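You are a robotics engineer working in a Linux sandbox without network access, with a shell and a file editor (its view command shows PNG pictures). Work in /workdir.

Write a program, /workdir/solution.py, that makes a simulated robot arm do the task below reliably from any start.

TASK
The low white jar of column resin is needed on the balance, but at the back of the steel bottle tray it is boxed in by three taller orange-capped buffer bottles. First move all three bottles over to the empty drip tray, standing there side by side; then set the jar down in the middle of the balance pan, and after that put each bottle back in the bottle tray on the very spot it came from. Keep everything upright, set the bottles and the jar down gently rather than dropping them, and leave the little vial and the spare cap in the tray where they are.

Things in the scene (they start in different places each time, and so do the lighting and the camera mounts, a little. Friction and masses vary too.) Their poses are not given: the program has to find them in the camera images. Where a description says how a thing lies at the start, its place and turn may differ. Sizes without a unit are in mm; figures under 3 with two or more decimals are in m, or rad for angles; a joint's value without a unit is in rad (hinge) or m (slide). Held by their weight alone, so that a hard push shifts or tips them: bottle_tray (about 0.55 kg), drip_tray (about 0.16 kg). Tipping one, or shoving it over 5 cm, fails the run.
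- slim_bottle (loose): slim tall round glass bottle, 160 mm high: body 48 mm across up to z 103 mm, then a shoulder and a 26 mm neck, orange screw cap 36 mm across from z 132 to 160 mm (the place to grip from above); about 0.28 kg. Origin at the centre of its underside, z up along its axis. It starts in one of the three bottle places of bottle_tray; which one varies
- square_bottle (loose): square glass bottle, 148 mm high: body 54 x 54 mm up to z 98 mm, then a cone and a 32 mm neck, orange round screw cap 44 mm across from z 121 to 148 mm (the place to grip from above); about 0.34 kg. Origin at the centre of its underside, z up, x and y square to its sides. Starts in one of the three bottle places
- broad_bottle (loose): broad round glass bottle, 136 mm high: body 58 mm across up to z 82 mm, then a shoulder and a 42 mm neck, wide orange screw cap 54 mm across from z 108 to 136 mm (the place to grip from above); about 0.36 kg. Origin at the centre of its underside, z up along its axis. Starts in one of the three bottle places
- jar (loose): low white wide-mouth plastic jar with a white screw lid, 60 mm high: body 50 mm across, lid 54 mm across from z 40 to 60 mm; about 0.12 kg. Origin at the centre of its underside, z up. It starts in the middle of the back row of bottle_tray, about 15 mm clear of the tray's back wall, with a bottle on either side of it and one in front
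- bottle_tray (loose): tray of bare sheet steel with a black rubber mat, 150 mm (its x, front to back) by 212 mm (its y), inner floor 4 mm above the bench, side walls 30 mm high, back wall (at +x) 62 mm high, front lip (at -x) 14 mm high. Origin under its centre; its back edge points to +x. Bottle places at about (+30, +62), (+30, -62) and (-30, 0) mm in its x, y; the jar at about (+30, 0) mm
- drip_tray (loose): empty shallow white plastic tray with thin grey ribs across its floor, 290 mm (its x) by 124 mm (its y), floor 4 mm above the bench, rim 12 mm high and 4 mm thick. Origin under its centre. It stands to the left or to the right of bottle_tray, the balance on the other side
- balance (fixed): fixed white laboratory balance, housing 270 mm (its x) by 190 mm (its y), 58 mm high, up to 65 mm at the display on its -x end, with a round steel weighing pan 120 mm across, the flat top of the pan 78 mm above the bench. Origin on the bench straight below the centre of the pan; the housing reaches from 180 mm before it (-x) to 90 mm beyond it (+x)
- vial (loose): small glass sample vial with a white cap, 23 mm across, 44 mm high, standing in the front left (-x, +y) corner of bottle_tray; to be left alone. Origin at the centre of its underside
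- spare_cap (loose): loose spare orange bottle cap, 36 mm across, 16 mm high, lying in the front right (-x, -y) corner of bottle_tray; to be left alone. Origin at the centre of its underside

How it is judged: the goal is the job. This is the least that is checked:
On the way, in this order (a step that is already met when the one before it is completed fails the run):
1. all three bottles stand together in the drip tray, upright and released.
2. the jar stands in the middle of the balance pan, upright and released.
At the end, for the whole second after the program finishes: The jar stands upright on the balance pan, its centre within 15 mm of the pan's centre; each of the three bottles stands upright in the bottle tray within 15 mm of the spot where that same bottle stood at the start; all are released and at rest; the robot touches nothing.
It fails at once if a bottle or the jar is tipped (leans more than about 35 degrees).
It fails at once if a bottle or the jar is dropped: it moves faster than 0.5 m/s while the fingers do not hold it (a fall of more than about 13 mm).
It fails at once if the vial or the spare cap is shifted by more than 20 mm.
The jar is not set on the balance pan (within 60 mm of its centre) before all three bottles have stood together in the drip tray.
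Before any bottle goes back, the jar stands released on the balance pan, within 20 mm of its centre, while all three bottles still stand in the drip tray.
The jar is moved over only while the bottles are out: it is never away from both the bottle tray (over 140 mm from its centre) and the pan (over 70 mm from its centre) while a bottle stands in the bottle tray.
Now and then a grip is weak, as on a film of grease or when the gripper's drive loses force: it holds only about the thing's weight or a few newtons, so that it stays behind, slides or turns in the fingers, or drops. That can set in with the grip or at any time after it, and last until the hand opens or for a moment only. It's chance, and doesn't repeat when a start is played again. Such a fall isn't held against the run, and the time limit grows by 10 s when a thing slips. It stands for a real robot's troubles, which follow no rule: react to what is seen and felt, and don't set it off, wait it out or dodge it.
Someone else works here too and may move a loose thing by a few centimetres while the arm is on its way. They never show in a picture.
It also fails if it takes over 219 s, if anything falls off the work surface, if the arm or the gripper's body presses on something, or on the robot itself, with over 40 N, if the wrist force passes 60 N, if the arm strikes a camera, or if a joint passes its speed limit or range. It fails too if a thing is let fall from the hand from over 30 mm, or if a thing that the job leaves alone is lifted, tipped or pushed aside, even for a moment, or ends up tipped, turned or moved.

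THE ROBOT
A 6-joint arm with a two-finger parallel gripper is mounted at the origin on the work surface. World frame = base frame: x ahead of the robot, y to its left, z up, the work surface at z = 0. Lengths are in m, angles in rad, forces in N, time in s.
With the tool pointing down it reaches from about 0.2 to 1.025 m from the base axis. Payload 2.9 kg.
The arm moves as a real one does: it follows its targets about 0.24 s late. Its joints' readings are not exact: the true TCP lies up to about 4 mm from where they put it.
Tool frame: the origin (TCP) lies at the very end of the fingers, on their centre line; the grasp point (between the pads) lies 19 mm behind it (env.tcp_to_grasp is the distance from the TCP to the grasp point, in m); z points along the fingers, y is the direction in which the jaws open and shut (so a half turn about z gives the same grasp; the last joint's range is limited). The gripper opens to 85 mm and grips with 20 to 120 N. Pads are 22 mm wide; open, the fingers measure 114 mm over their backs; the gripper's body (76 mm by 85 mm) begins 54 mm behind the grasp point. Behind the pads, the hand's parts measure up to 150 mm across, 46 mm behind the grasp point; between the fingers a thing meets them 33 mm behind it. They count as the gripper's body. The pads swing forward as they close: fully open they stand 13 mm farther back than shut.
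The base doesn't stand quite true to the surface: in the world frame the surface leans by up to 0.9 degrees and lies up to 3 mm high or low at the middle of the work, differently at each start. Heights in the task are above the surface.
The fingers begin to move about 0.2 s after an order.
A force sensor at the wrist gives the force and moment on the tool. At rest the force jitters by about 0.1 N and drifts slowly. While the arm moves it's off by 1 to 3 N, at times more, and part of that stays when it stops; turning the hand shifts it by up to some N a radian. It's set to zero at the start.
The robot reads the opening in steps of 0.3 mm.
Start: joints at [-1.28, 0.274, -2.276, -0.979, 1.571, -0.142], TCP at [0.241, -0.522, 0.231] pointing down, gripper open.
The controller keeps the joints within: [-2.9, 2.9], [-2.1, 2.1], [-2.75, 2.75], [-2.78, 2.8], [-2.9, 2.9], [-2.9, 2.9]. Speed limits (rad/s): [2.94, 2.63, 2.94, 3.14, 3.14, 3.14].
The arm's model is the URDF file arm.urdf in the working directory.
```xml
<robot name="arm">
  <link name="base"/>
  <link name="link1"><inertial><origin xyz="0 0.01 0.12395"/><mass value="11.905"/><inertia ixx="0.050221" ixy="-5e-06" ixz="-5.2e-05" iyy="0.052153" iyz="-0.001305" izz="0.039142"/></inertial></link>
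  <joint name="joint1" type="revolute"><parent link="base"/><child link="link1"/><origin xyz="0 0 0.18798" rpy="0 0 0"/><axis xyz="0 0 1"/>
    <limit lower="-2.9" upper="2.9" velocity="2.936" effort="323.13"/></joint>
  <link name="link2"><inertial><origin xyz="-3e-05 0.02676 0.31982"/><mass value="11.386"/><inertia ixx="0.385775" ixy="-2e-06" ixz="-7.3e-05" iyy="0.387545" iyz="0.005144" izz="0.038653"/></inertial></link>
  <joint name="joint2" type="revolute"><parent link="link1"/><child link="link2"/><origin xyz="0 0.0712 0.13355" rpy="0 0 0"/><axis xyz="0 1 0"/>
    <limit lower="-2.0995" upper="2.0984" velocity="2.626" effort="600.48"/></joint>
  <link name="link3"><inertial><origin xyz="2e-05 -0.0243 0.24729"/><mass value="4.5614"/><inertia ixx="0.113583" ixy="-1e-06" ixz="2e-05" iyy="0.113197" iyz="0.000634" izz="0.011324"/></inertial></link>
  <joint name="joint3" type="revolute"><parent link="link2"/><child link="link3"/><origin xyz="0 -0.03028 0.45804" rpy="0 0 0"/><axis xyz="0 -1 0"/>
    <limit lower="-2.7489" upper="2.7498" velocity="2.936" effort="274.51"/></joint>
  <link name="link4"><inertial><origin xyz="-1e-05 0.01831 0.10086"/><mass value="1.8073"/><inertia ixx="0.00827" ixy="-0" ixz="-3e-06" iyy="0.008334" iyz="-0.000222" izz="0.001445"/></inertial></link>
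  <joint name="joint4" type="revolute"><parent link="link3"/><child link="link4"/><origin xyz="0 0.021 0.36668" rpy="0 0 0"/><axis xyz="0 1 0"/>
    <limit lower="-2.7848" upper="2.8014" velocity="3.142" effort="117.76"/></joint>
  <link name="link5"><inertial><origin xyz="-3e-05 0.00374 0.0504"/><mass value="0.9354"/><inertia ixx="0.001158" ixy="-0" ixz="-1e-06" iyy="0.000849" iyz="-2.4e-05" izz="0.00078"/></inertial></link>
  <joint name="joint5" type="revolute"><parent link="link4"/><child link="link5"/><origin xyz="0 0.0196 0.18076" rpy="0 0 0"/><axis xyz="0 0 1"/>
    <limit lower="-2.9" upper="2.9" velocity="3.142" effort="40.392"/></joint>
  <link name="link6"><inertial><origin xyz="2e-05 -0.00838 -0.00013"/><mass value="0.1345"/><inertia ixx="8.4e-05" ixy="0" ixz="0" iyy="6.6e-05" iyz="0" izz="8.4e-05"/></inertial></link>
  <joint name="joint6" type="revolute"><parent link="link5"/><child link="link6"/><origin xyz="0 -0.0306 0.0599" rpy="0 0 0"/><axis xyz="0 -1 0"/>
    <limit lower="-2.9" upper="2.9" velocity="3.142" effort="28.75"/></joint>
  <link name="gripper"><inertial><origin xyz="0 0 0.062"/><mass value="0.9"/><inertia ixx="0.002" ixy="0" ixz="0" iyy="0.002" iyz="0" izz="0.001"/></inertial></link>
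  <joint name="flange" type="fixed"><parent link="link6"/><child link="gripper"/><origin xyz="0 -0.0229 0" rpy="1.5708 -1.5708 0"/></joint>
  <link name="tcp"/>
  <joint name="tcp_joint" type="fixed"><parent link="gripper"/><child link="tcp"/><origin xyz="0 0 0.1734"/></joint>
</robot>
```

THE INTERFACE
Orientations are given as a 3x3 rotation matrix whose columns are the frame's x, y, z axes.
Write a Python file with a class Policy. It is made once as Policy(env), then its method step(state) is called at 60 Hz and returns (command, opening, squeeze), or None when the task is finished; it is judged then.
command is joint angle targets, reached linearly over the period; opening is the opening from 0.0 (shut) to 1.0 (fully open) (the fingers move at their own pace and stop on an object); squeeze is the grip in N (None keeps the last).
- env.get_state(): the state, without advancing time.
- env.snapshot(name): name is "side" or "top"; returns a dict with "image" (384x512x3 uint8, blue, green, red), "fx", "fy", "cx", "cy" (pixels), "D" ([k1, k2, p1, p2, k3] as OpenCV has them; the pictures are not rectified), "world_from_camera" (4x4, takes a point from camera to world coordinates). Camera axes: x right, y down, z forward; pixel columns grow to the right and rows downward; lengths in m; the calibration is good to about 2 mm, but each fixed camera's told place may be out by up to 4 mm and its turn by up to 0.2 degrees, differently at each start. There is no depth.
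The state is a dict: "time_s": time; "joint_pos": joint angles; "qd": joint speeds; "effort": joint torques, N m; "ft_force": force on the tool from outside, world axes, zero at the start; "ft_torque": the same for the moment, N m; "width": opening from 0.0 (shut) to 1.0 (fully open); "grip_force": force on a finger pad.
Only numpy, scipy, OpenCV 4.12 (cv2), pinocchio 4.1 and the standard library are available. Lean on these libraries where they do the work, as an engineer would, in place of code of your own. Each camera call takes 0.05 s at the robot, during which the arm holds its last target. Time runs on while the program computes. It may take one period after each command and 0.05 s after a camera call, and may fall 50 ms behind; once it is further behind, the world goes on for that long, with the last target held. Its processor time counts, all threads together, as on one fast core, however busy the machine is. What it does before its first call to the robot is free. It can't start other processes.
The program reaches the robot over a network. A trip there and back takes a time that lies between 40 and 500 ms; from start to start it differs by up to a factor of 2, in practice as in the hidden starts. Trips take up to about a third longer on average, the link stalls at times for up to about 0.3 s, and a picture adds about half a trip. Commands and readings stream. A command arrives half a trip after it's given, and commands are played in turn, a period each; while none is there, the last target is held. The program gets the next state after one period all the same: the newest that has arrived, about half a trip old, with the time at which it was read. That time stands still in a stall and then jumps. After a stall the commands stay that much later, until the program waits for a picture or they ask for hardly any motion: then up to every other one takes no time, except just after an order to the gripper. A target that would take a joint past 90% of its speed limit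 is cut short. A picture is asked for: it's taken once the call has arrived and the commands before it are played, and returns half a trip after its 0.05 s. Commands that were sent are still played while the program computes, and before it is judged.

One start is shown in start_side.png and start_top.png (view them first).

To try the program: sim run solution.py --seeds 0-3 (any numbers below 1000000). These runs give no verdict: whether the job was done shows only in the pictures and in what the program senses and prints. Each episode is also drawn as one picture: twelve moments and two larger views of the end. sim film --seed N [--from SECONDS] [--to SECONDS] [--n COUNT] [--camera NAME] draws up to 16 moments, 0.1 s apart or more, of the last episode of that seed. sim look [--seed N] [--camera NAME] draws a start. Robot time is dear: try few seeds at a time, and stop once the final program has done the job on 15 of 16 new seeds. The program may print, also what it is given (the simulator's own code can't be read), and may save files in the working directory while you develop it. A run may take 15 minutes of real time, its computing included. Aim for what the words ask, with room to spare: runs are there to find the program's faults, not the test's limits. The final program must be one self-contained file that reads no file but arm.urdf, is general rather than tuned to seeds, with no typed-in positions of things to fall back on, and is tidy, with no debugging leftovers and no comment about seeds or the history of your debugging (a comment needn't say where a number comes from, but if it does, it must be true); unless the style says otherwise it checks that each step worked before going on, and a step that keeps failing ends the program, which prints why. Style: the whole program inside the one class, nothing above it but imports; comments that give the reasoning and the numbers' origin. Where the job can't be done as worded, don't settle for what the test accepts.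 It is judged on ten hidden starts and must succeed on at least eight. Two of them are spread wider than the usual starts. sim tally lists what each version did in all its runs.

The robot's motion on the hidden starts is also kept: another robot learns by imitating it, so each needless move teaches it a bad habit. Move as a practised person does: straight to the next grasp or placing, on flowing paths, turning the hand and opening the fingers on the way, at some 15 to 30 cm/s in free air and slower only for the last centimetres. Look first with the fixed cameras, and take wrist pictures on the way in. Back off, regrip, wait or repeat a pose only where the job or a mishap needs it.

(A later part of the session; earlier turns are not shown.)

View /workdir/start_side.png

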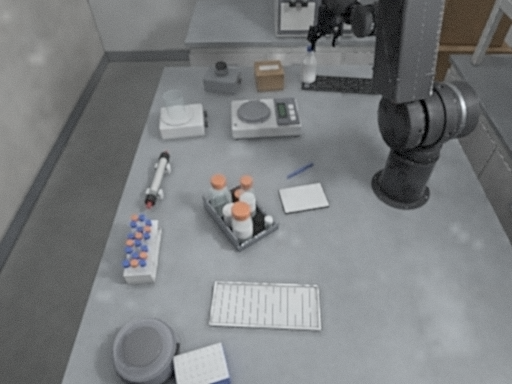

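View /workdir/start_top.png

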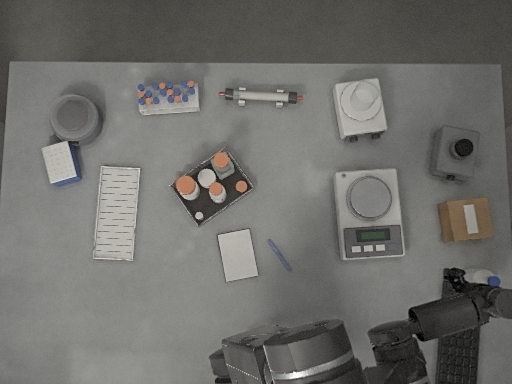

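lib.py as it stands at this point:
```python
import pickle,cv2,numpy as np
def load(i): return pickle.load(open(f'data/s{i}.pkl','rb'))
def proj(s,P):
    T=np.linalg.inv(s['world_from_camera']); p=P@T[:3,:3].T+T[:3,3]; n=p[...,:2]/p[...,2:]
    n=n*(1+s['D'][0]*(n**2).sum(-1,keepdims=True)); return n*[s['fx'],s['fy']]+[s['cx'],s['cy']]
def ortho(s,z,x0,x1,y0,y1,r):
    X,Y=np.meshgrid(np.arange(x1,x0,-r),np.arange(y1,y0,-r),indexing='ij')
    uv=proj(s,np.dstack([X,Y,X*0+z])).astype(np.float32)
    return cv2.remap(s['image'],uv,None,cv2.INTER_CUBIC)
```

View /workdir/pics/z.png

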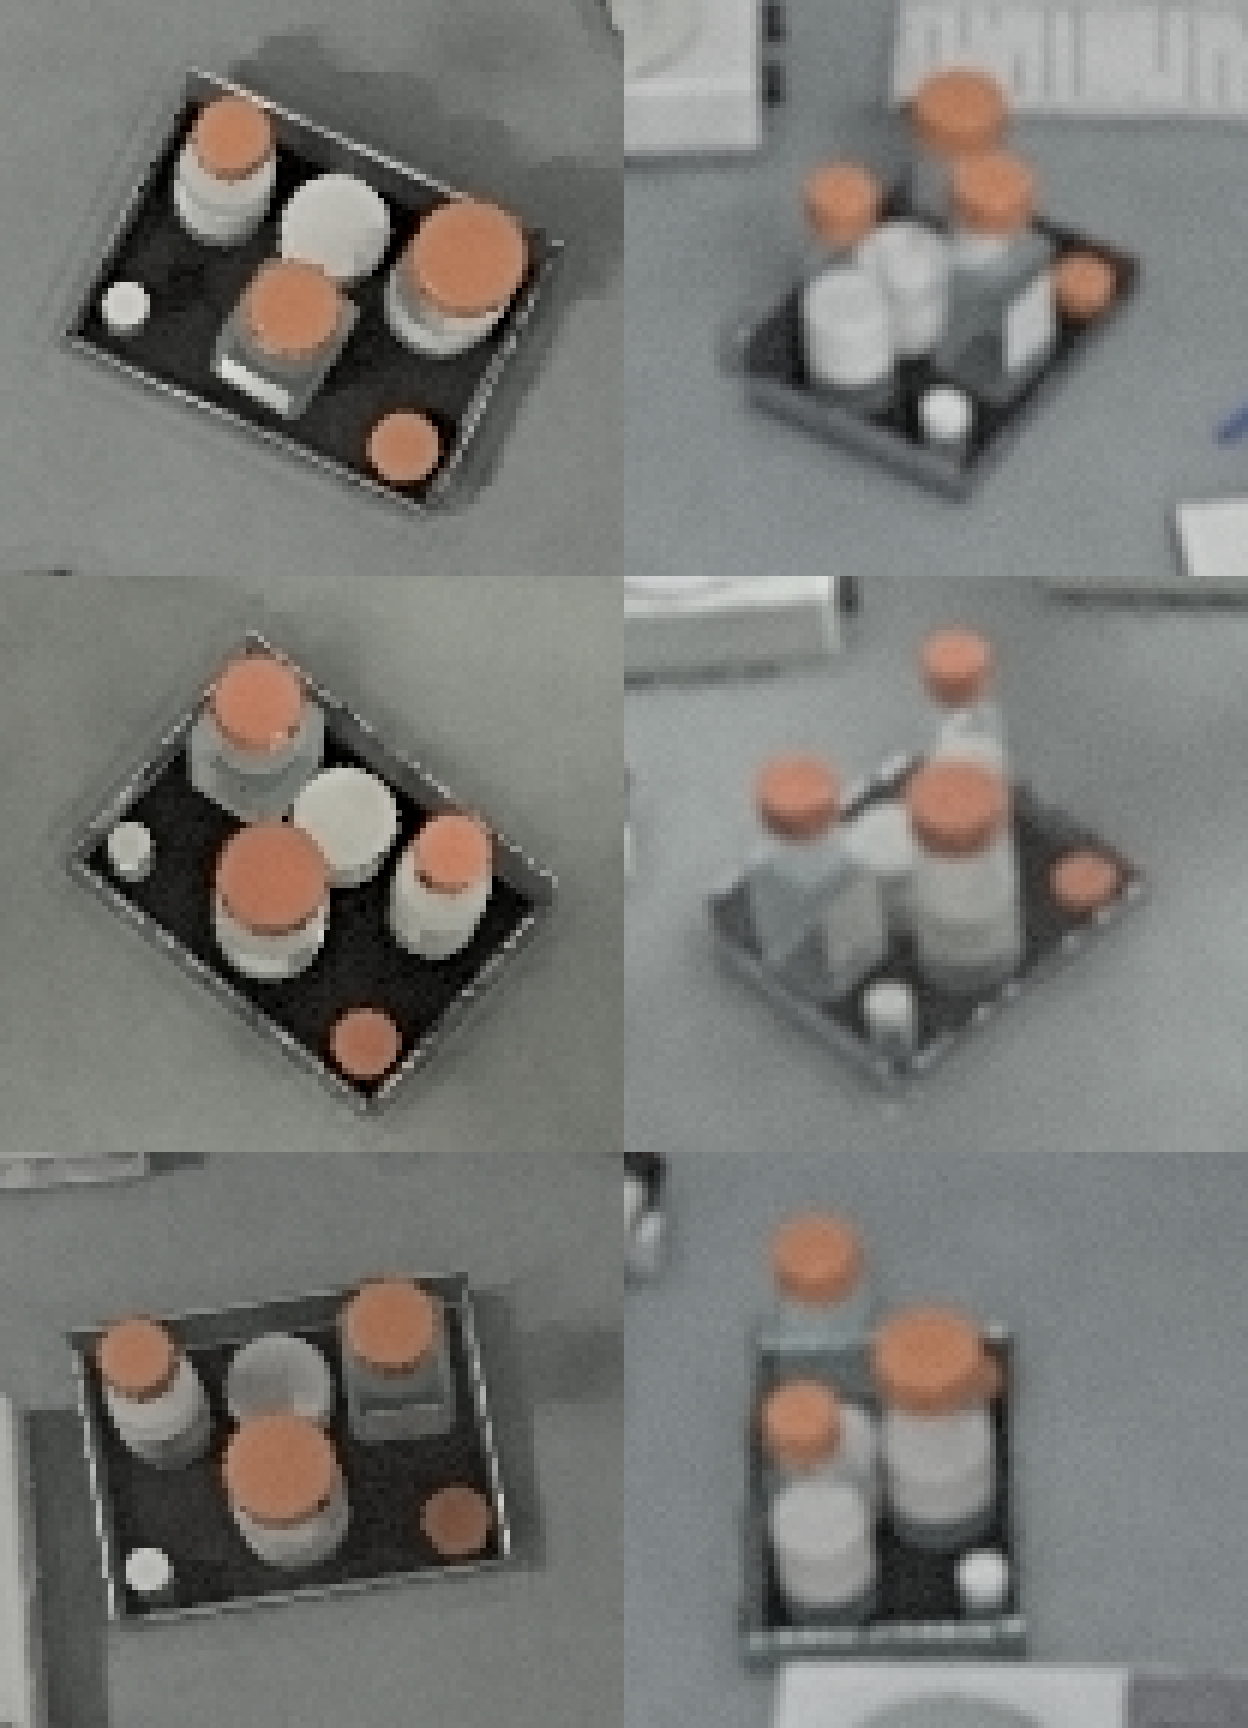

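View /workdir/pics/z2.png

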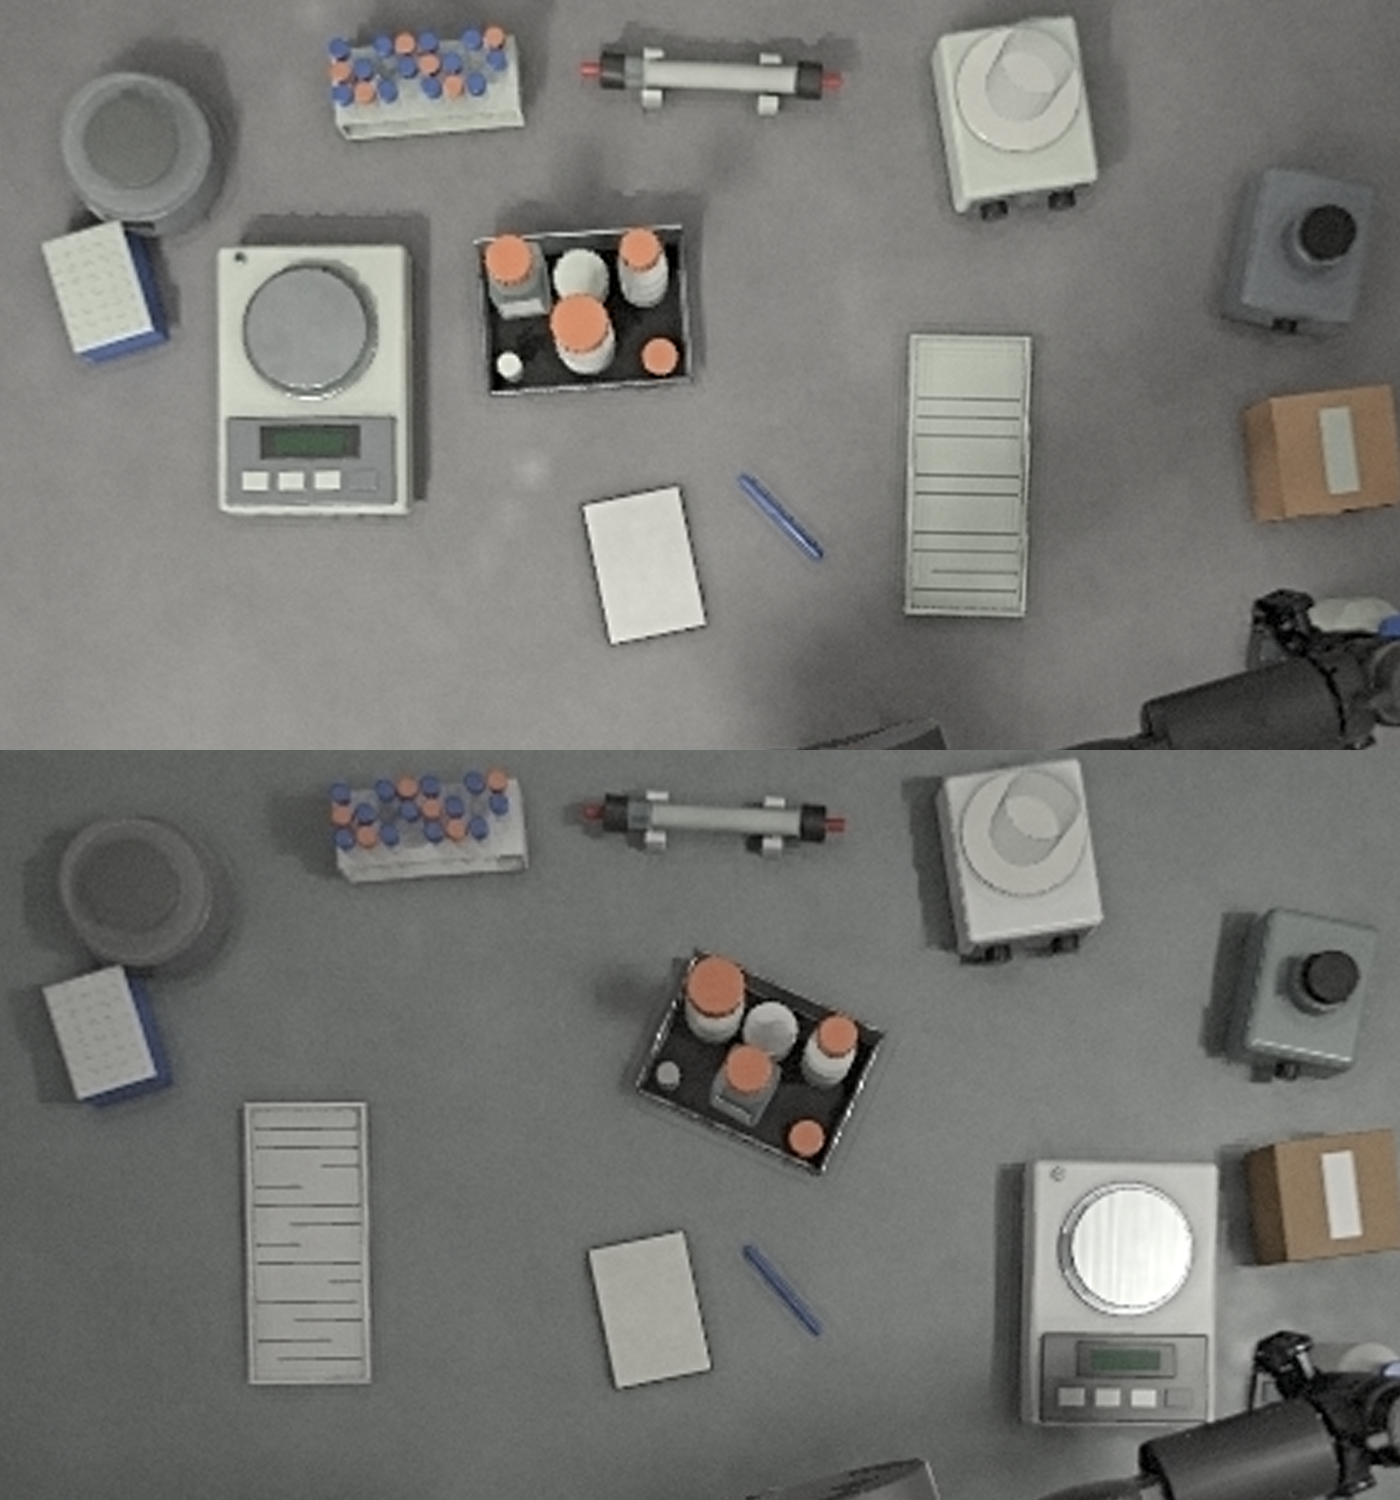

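```bash
cd /workdir; cat > vis.py <<'E'
import itertools
from types import SimpleNamespace

import cv2
import numpy as np
import pinocchio as pin
from scipy.ndimage import uniform_filter1d
from scipy.optimize import least_squares
from scipy.spatial.transform import Rotation


class Policy:
    # Sizes from the task, in m. top: height; cap: diameter gripped; seen: lower end of the
    # cylinder the cameras look for; radius: of the footprint (the square's half diagonal).
    THINGS = {
        "slim bottle": SimpleNamespace(top=0.160, cap=0.036, seen=0.132, radius=0.024, kg=0.28),
        "square bottle": SimpleNamespace(top=0.148, cap=0.044, seen=0.121, radius=0.038, kg=0.34),
        "broad bottle": SimpleNamespace(top=0.136, cap=0.054, seen=0.108, radius=0.029, kg=0.36),
        "jar": SimpleNamespace(top=0.060, cap=0.054, seen=0.040, radius=0.027, kg=0.12),
        "spare cap": SimpleNamespace(top=0.016, cap=0.036, seen=0.0, radius=0.018, kg=None),
    }
    BOTTLES = ("slim bottle", "square bottle", "broad bottle")
    FLOOR = 0.004
    PAN = 0.078

    # ------------------------------------------------------------------ camera geometry

    @staticmethod
    def _turned(yaw):
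        return np.array([[np.cos(yaw), -np.sin(yaw)], [np.sin(yaw), np.cos(yaw)]])

    def _bench(self, xy):
        """World height of the bench under xy."""
        return self.plane[2] + (np.asarray(xy)[..., :2] - self.middle) @ self.plane[:2]

    def _above(self, xy, height):
        """World points at a height above the bench."""
        xy = np.atleast_2d(xy)[:, :2]
        return np.column_stack([xy, self._bench(xy) + height])

    @staticmethod
    def _project(view, points):
        local = (points - view.pose[:3, 3]) @ view.pose[:3, :3]
        return cv2.projectPoints(local, np.zeros(3), np.zeros(3), view.K, view.D)[0][:, 0]

    def _unproject(self, view, pixel, height):
        ray = view.pose[:3, :3] @ np.append(cv2.undistortPoints(np.array([[pixel]], float), view.K, view.D), 1)
        eye = view.pose[:3, 3]
        return (eye + ray * (height - eye[2]) / ray[2])[:2]

    @staticmethod
    def _edges(image, knee):
        """Gradient field that levels off above the knee: a long faint edge outvotes a short glint."""
        image = cv2.GaussianBlur(image, (0, 0), 0.7)
        gx, gy = (cv2.Sobel(image, cv2.CV_32F, *order, scale=1 / 8) for order in ((1, 0), (0, 1)))
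        size = np.sqrt(gx * gx + gy * gy + knee ** 2)
        return cv2.merge([gx / size, gy / size])

    def _look(self, camera):
        shot = self.env.snapshot(camera)
        blue, green, red = cv2.split(shot["image"].astype(np.float32))
        view = SimpleNamespace(
            K=np.array([[shot["fx"], 0, shot["cx"]], [0, shot["fy"], shot["cy"]], [0, 0, 1]]),
            D=np.asarray(shot["D"], float), pose=shot["world_from_camera"] @ self.mount_error[camera],
            orange=red - blue, light=np.log(green + 30))
        view.orange_edges = self._edges(view.orange, 20)
        view.light_edges = self._edges(view.light, 0.08)
        return view

    def _shapes(self, name):
        def box(x0, x1, half, *heights):
            return np.array(list(itertools.product((x0, x1), (-half, half), heights)))

        def drum(diameter, *heights):
            a = np.linspace(0, 2 * np.pi, 32, endpoint=False)
            return np.vstack([np.column_stack([np.cos(a) * diameter / 2, np.sin(a) * diameter / 2, 0 * a + z])
                              for z in heights])

        if name == "drip tray":
            return [(box(-0.145, 0.145, 0.062, 0.002, 0.012), 1)]
        if name == "balance":
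            return [(box(-0.180, 0.090, 0.095, 0.058), 1), (box(-0.174, -0.086, 0.083, 0.062), -1),
                    (drum(0.120, self.PAN), 0)]
        thing = self.THINGS[name]
        if name == "jar":
            return [(np.vstack([drum(thing.cap, thing.seen, thing.top), drum(0.050, 0.0)]), 1)]
        return [(drum(thing.cap, thing.seen, thing.top), 1)]

    def _outline(self, view, name, pose, base):
        """Pixels along a thing's expected outlines, their inward normals and their contrast signs."""
        pixels, normals, signs = [], [], []
        for corners, sign in self.shapes[name]:
            world = self._above(corners[:, :2] @ self._turned(pose[2]).T + pose[:2], corners[:, 2] + base)
            hull = cv2.convexHull(self._project(view, world).astype(np.float32))[:, 0]
            sides = np.roll(hull, -1, axis=0) - hull
            lengths = np.linalg.norm(sides, axis=1)
            ends = np.cumsum(lengths)
            along = (np.arange(48) + 0.5) / 48 * ends[-1]
            side = np.searchsorted(ends, along)
            tangent = sides[side] / lengths[side, None]
            pixels.append(hull[side] + tangent * (along - ends[side] + lengths[side])[:, None])
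            normals.append(tangent[:, ::-1] * [-1, 1])
            signs.append(np.full(48, sign))
        return np.vstack(pixels), np.vstack(normals), np.concatenate(signs)

    def _match(self, view, name, pose, base, reach, turn=0.0, hidden=None):
        field = view.light_edges if name in ("jar", "drip tray", "balance") else view.orange_edges
        height = base + self.shapes[name][0][0][:, 2].mean()
        pose = np.array(pose, float)
        for step in (0.003, 0.001, 0.0003):
            ticks = np.arange(-round(reach / step), round(reach / step) + 1) * step
            shifts = np.stack(np.meshgrid(ticks, ticks), -1).reshape(-1, 2)
            moved = self._project(view, self._above(pose[:2] + shifts, height))
            moved -= moved[len(moved) // 2]
            found = []
            for yaw in pose[2] + np.linspace(-turn, turn, 7 if turn else 1):
                pixels, normals, signs = self._outline(view, name, [*pose[:2], yaw], base)
                at = moved.astype(np.float32)[:, None] + pixels.astype(np.float32)
                votes = np.einsum("spk,pk->sp", cv2.remap(field, at, None, cv2.INTER_LINEAR), normals)
                votes = np.where(signs == 0, np.abs(votes), votes * signs)
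                shown = np.ones_like(votes) if hidden is None else 1 - cv2.remap(hidden, at, None, cv2.INTER_LINEAR)
                scores = (votes * shown).mean(1) / np.maximum(shown.mean(1), 0.4)
                best = scores.argmax()
                found.append((scores[best], *(pose[:2] + shifts[best]), yaw))
            score, *pose = max(found)
            pose, reach, turn = np.array(pose), 1.5 * step, turn / 3
        return pose, score

    def _search(self, view, name):
        """Rough pose of a large thing anywhere in the arm's reach."""
        cell = 0.007
        xs, ys = np.arange(0.05, 1.05, cell), np.arange(-0.8, 0.8, cell)
        grid = np.stack(np.meshgrid(xs, ys), -1)
        height = self.shapes[name][0][0][:, 2].max()
        at = self._project(view, self._above(grid.reshape(-1, 2), height)).reshape(grid.shape)
        plan = cv2.remap(cv2.GaussianBlur(view.light, (0, 0), 1), at.astype(np.float32), None, cv2.INTER_LINEAR,
                         borderMode=cv2.BORDER_REPLICATE)
        field = self._edges(plan, 0.03)
        # By the divergence theorem, the inward edges round a shape sum to this field over its area.
        inflow = -(cv2.Sobel(field[..., 0], cv2.CV_32F, 1, 0) + cv2.Sobel(field[..., 1], cv2.CV_32F, 0, 1))
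        found = []
        for yaw in np.radians(np.arange(-180, 180, 5) if name == "balance" else np.arange(-90, 90, 5)):
            stencil = np.zeros((61, 61), np.float32)
            for corners, sign in self.shapes[name]:
                cells = corners[:, :2] @ self._turned(yaw).T / cell + 30
                fine = cv2.fillConvexPoly(np.zeros((244, 244), np.float32), cv2.convexHull(np.int32(cells * 4 + 2)), sign)
                stencil += cv2.resize(fine, (61, 61), interpolation=cv2.INTER_AREA)
            scores = cv2.filter2D(inflow, -1, stencil, borderType=cv2.BORDER_CONSTANT)
            for other in self.at.values():
                scores[np.linalg.norm(grid - other[:2], axis=-1) < 0.09] = 0
            _, score, _, (column, row) = cv2.minMaxLoc(scores)
            found.append((score, xs[column], ys[row], yaw))
        return np.array(max(found)[1:])

    def _orange_spots(self, view, name):
        thing = self.THINGS[name]
        _, _, stats, centres = cv2.connectedComponentsWithStats(np.uint8(view.orange > 45), connectivity=4)
        spots = []
        for area, centre in zip(stats[1:, cv2.CC_STAT_AREA], centres[1:]):
            if 60 < area < 450:
                height = self.FLOOR + (thing.top + thing.seen) / 2
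                xy = self._unproject(view, centre, height)
                expected = cv2.contourArea(self._outline(view, name, [*xy, 0], self.FLOOR)[0].astype(np.float32))
                spots.append((xy, thing.cap * (np.sqrt(area / expected) - 1)))
        return spots

    def _find_caps(self, view):
        names = (*self.BOTTLES, "spare cap")
        spots = [self._orange_spots(view, name) for name in names]
        best = (np.inf,)
        for chosen in itertools.permutations(range(len(spots[0])), 4):
            misfit = np.array([spots[k][i][1] for k, i in enumerate(chosen)])
            if np.abs(misfit).max() > 0.009:
                continue
            seen = np.array([complex(*spots[k][i][0]) for k, i in enumerate(chosen)])
            for places in itertools.permutations((0.030 + 0.062j, 0.030 - 0.062j, -0.030)):
                layout = np.array([*places, -0.050 - 0.080j])
                turn = np.exp(1j * np.angle(np.vdot(layout - layout.mean(), seen)))
                centre = (seen - turn * layout).mean()
                cost = np.linalg.norm(np.append(seen - centre - turn * layout, 3 * misfit))
                if cost < best[0]:
                    best = cost, seen, centre, turn, misfit
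        cost, seen, centre, turn, misfit = best
        self.dbg=(cost,misfit)
        for name, spot in zip((*names, "jar", "bottle tray"), (*seen, centre + 0.030 * turn, centre)):
            self.at[name] = np.array([spot.real, spot.imag, np.angle(turn)])

    def _survey(self):
        views = {camera: self._look(camera) for camera in ("top", "side")}
        top, side = views.values()
        self._find_caps(top)
        self.middle = self.at["bottle tray"][:2].copy()
        for name in ("balance", "drip tray"):
            self.at[name] = self._search(top, name)
        marks=[]; self.raw={}
        for name in (*self.BOTTLES, "balance", "drip tray","jar","spare cap"):
            base, turn = (self.FLOOR, 0) if name in self.THINGS else (0, 0.06)
            a, sa = self._match(top, name, self.at[name], base, 0.015, turn)
            b, sb = self._match(side, name, a, base, 0.021)
            self.at[name]=a
            self.raw[name]=(a,sa,b,sb,base)
        self.views=views

    def __init__(self, env):
        cv2.setNumThreads(1)
        self.env=env; self.at={}; self.plane=np.zeros(3); self.middle=np.zeros(2)
        self.mount_error={'top':np.eye(4),'side':np.eye(4)}
        self.shapes={n:self._shapes(n) for n in (*self.THINGS,'balance','drip tray')}
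E
cat > tv.py <<'E'
from lib import *; from vis import Policy; import time
np.set_printoptions(precision=1,suppress=True,linewidth=200)
class E:
    def __init__(s,i): s.d=load(i)
    def snapshot(s,n): return s.d[n]
rows=[]
for i in range(24):
    e=E(i);p=Policy(e);t=time.time();p._survey();t=time.time()-t
    T=p.at['bottle tray']
    print(i,'%.2fs'%t,'%.0f'%(p.dbg[0]*1e3),p.dbg[1]*1e3,' | '.join('%s %s %.2f %.2f'%(n[:3],(b-a)[:2]*1e3,sa,sb) for n,(a,sa,b,sb,_) in p.raw.items()))
    if i<8: print('     ',[ (p.at[n][:2]-T[:2])@p._turned(T[2])*1e3 for n in p.THINGS])
    row=[]
    for k,c in enumerate(('top','side')):
        im=cv2.resize(e.d[c]['image'],None,fx=3,fy=3,interpolation=cv2.INTER_CUBIC)
        for n,r in p.raw.items():
            for u in p._outline(p.views[c],n,r[2*k],r[4])[0]: cv2.circle(im,tuple(np.int32(np.round(u*3+1))),1,(255,0,0),-1)
        for n in ('bottle tray','balance','drip tray')[:3-k]:
            u=p._project(p.views[c],p._above(p.at[n]-[0.04*(n=='balance'),0,0],0.05))[0]*3
            row.append(cv2.getRectSubPix(im,(340,340),tuple(map(float,u))))
    rows.append(np.hstack(row))
cv2.imwrite('pics/z.png',np.vstack([rows[i] for i in (0,3,11,13,19)]))
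E
python3 tv.py
```

View /workdir/pics/z.png

```text
0 0.72s 13 [-2.1 -1.7 -1.5 -2.8] sli [-8.  -0.7] 0.61 0.58 | squ [-8.3  0.6] 0.61 0.49 | bro [-5.4  0.4] 0.62 0.46 | bal [-5.8 -2.3] 0.64 0.54 | dri [-4.7  1.1] 0.87 0.64 | jar [-7.   0.7] 0.78 0.57 | spa [-7.7 -1.3] 0.61 0.56
      [array([29.8, 62.5]), array([-31.2,   0.4]), array([ 30. , -64.3]), array([32.4,  1.9]), array([-48.7, -78.4])]
1 0.67s 7 [-0.3 -1.2  0.6 -0.9] sli [ 1.3 -6.7] 0.64 0.60 | squ [ 2.  -8.6] 0.66 0.61 | bro [ 1. -9.] 0.66 0.58 | bal [ 3.3 -5.7] 0.72 0.59 | dri [  2.6 -13. ] 0.86 0.68 | jar [  3.  -10.7] 0.75 0.50 | spa [  8.  -26.5] 0.65 0.32
      [array([ 30.3, -64. ]), array([29.5, 61.3]), array([-32.1,  -1.5]), array([28.6, -1.3]), array([-48. , -76.1])]
2 0.68s 24 [-4.2 -3.7 -2.6 -4.8] sli [-2.7  7.3] 0.56 0.51 | squ [-0.7  4. ] 0.59 0.61 | bro [1.7 5. ] 0.59 0.53 | bal [2.6 6.7] 0.61 0.53 | dri [1.  8.3] 0.90 0.64 | jar [4.7 7.3] 0.77 0.38 | spa [0.7 5. ] 0.59 0.59
      [array([-31.6,   1.4]), array([29.4, 61.4]), array([ 29.7, -64.1]), array([27.9,  0.1]), array([-49.2, -78.6])]
3 0.70s 21 [-2.2 -2.7 -2.5 -5.6] sli [-0.4  1.7] 0.60 0.57 | squ [-1.6  0.3] 0.61 0.60 | bro [-1.3 -1. ] 0.62 0.56 | bal [2.6 9.7] 0.55 0.48 | dri [-2.3  0. ] 0.85 0.67 | jar [-3.  -5.7] 0.85 0.41 | spa [26.5 26.5] 0.55 0.27
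      [array([-31.7,  -1.6]), array([ 29.9, -62.5]), array([29.8, 63.3]), array([31.5,  0.7]), array([-49.1, -76.9])]
4 0.69s 27 [-5.9 -5.4 -3.7 -2.1] sli [3.  2.4] 0.53 0.46 | squ [3.  2.4] 0.56 0.40 | bro [ 4.7 -2. ] 0.58 0.39 | bal [3.  4.3] 0.67 0.61 | dri [ 5.6 -4.3] 0.76 0.45 | jar [-11.3   4.3] 0.79 0.43 | spa [ 3.  -3.3] 0.61 0.54
      [array([29. , 63.1]), array([-31.4,  -0.6]), array([ 30.9, -64.5]), array([27. , -0.9]), array([-50.2, -77.7])]
5 0.66s 20 [-2.7 -3.6 -2.4 -4.2] sli [2.  2.7] 0.58 0.60 | squ [1.3 0.7] 0.58 0.58 | bro [2.3 0.4] 0.61 0.60 | bal [ 5.  10.3] 0.66 0.54 | dri [-1.  -6.3] 0.84 0.74 | jar [-1.3 11.6] 0.80 0.31 | spa [-3.7  2.8] 0.59 0.28
      [array([ 29.9, -63.6]), array([-32.1,   0.8]), array([30.3, 62. ]), array([29. ,  0.4]), array([-49.6, -78.5])]
Traceback (most recent call last):
  File "/workdir/tv.py", line 8, in <module>
    e=E(i);p=Policy(e);t=time.time();p._survey();t=time.time()-t
                                     ~~~~~~~~~^^
  File "/workdir/vis.py", line 191, in _survey
    self._find_caps(top)
    ~~~~~~~~~~~~~~~^^^^^
  File "/workdir/vis.py", line 183, in _find_caps
    cost, seen, centre, turn, misfit = best
    ^^^^^^^^^^^^^^^^^^^^^^^^^^^^^^^^
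ValueError: not enough values to unpack (expected 5, got 1)
```

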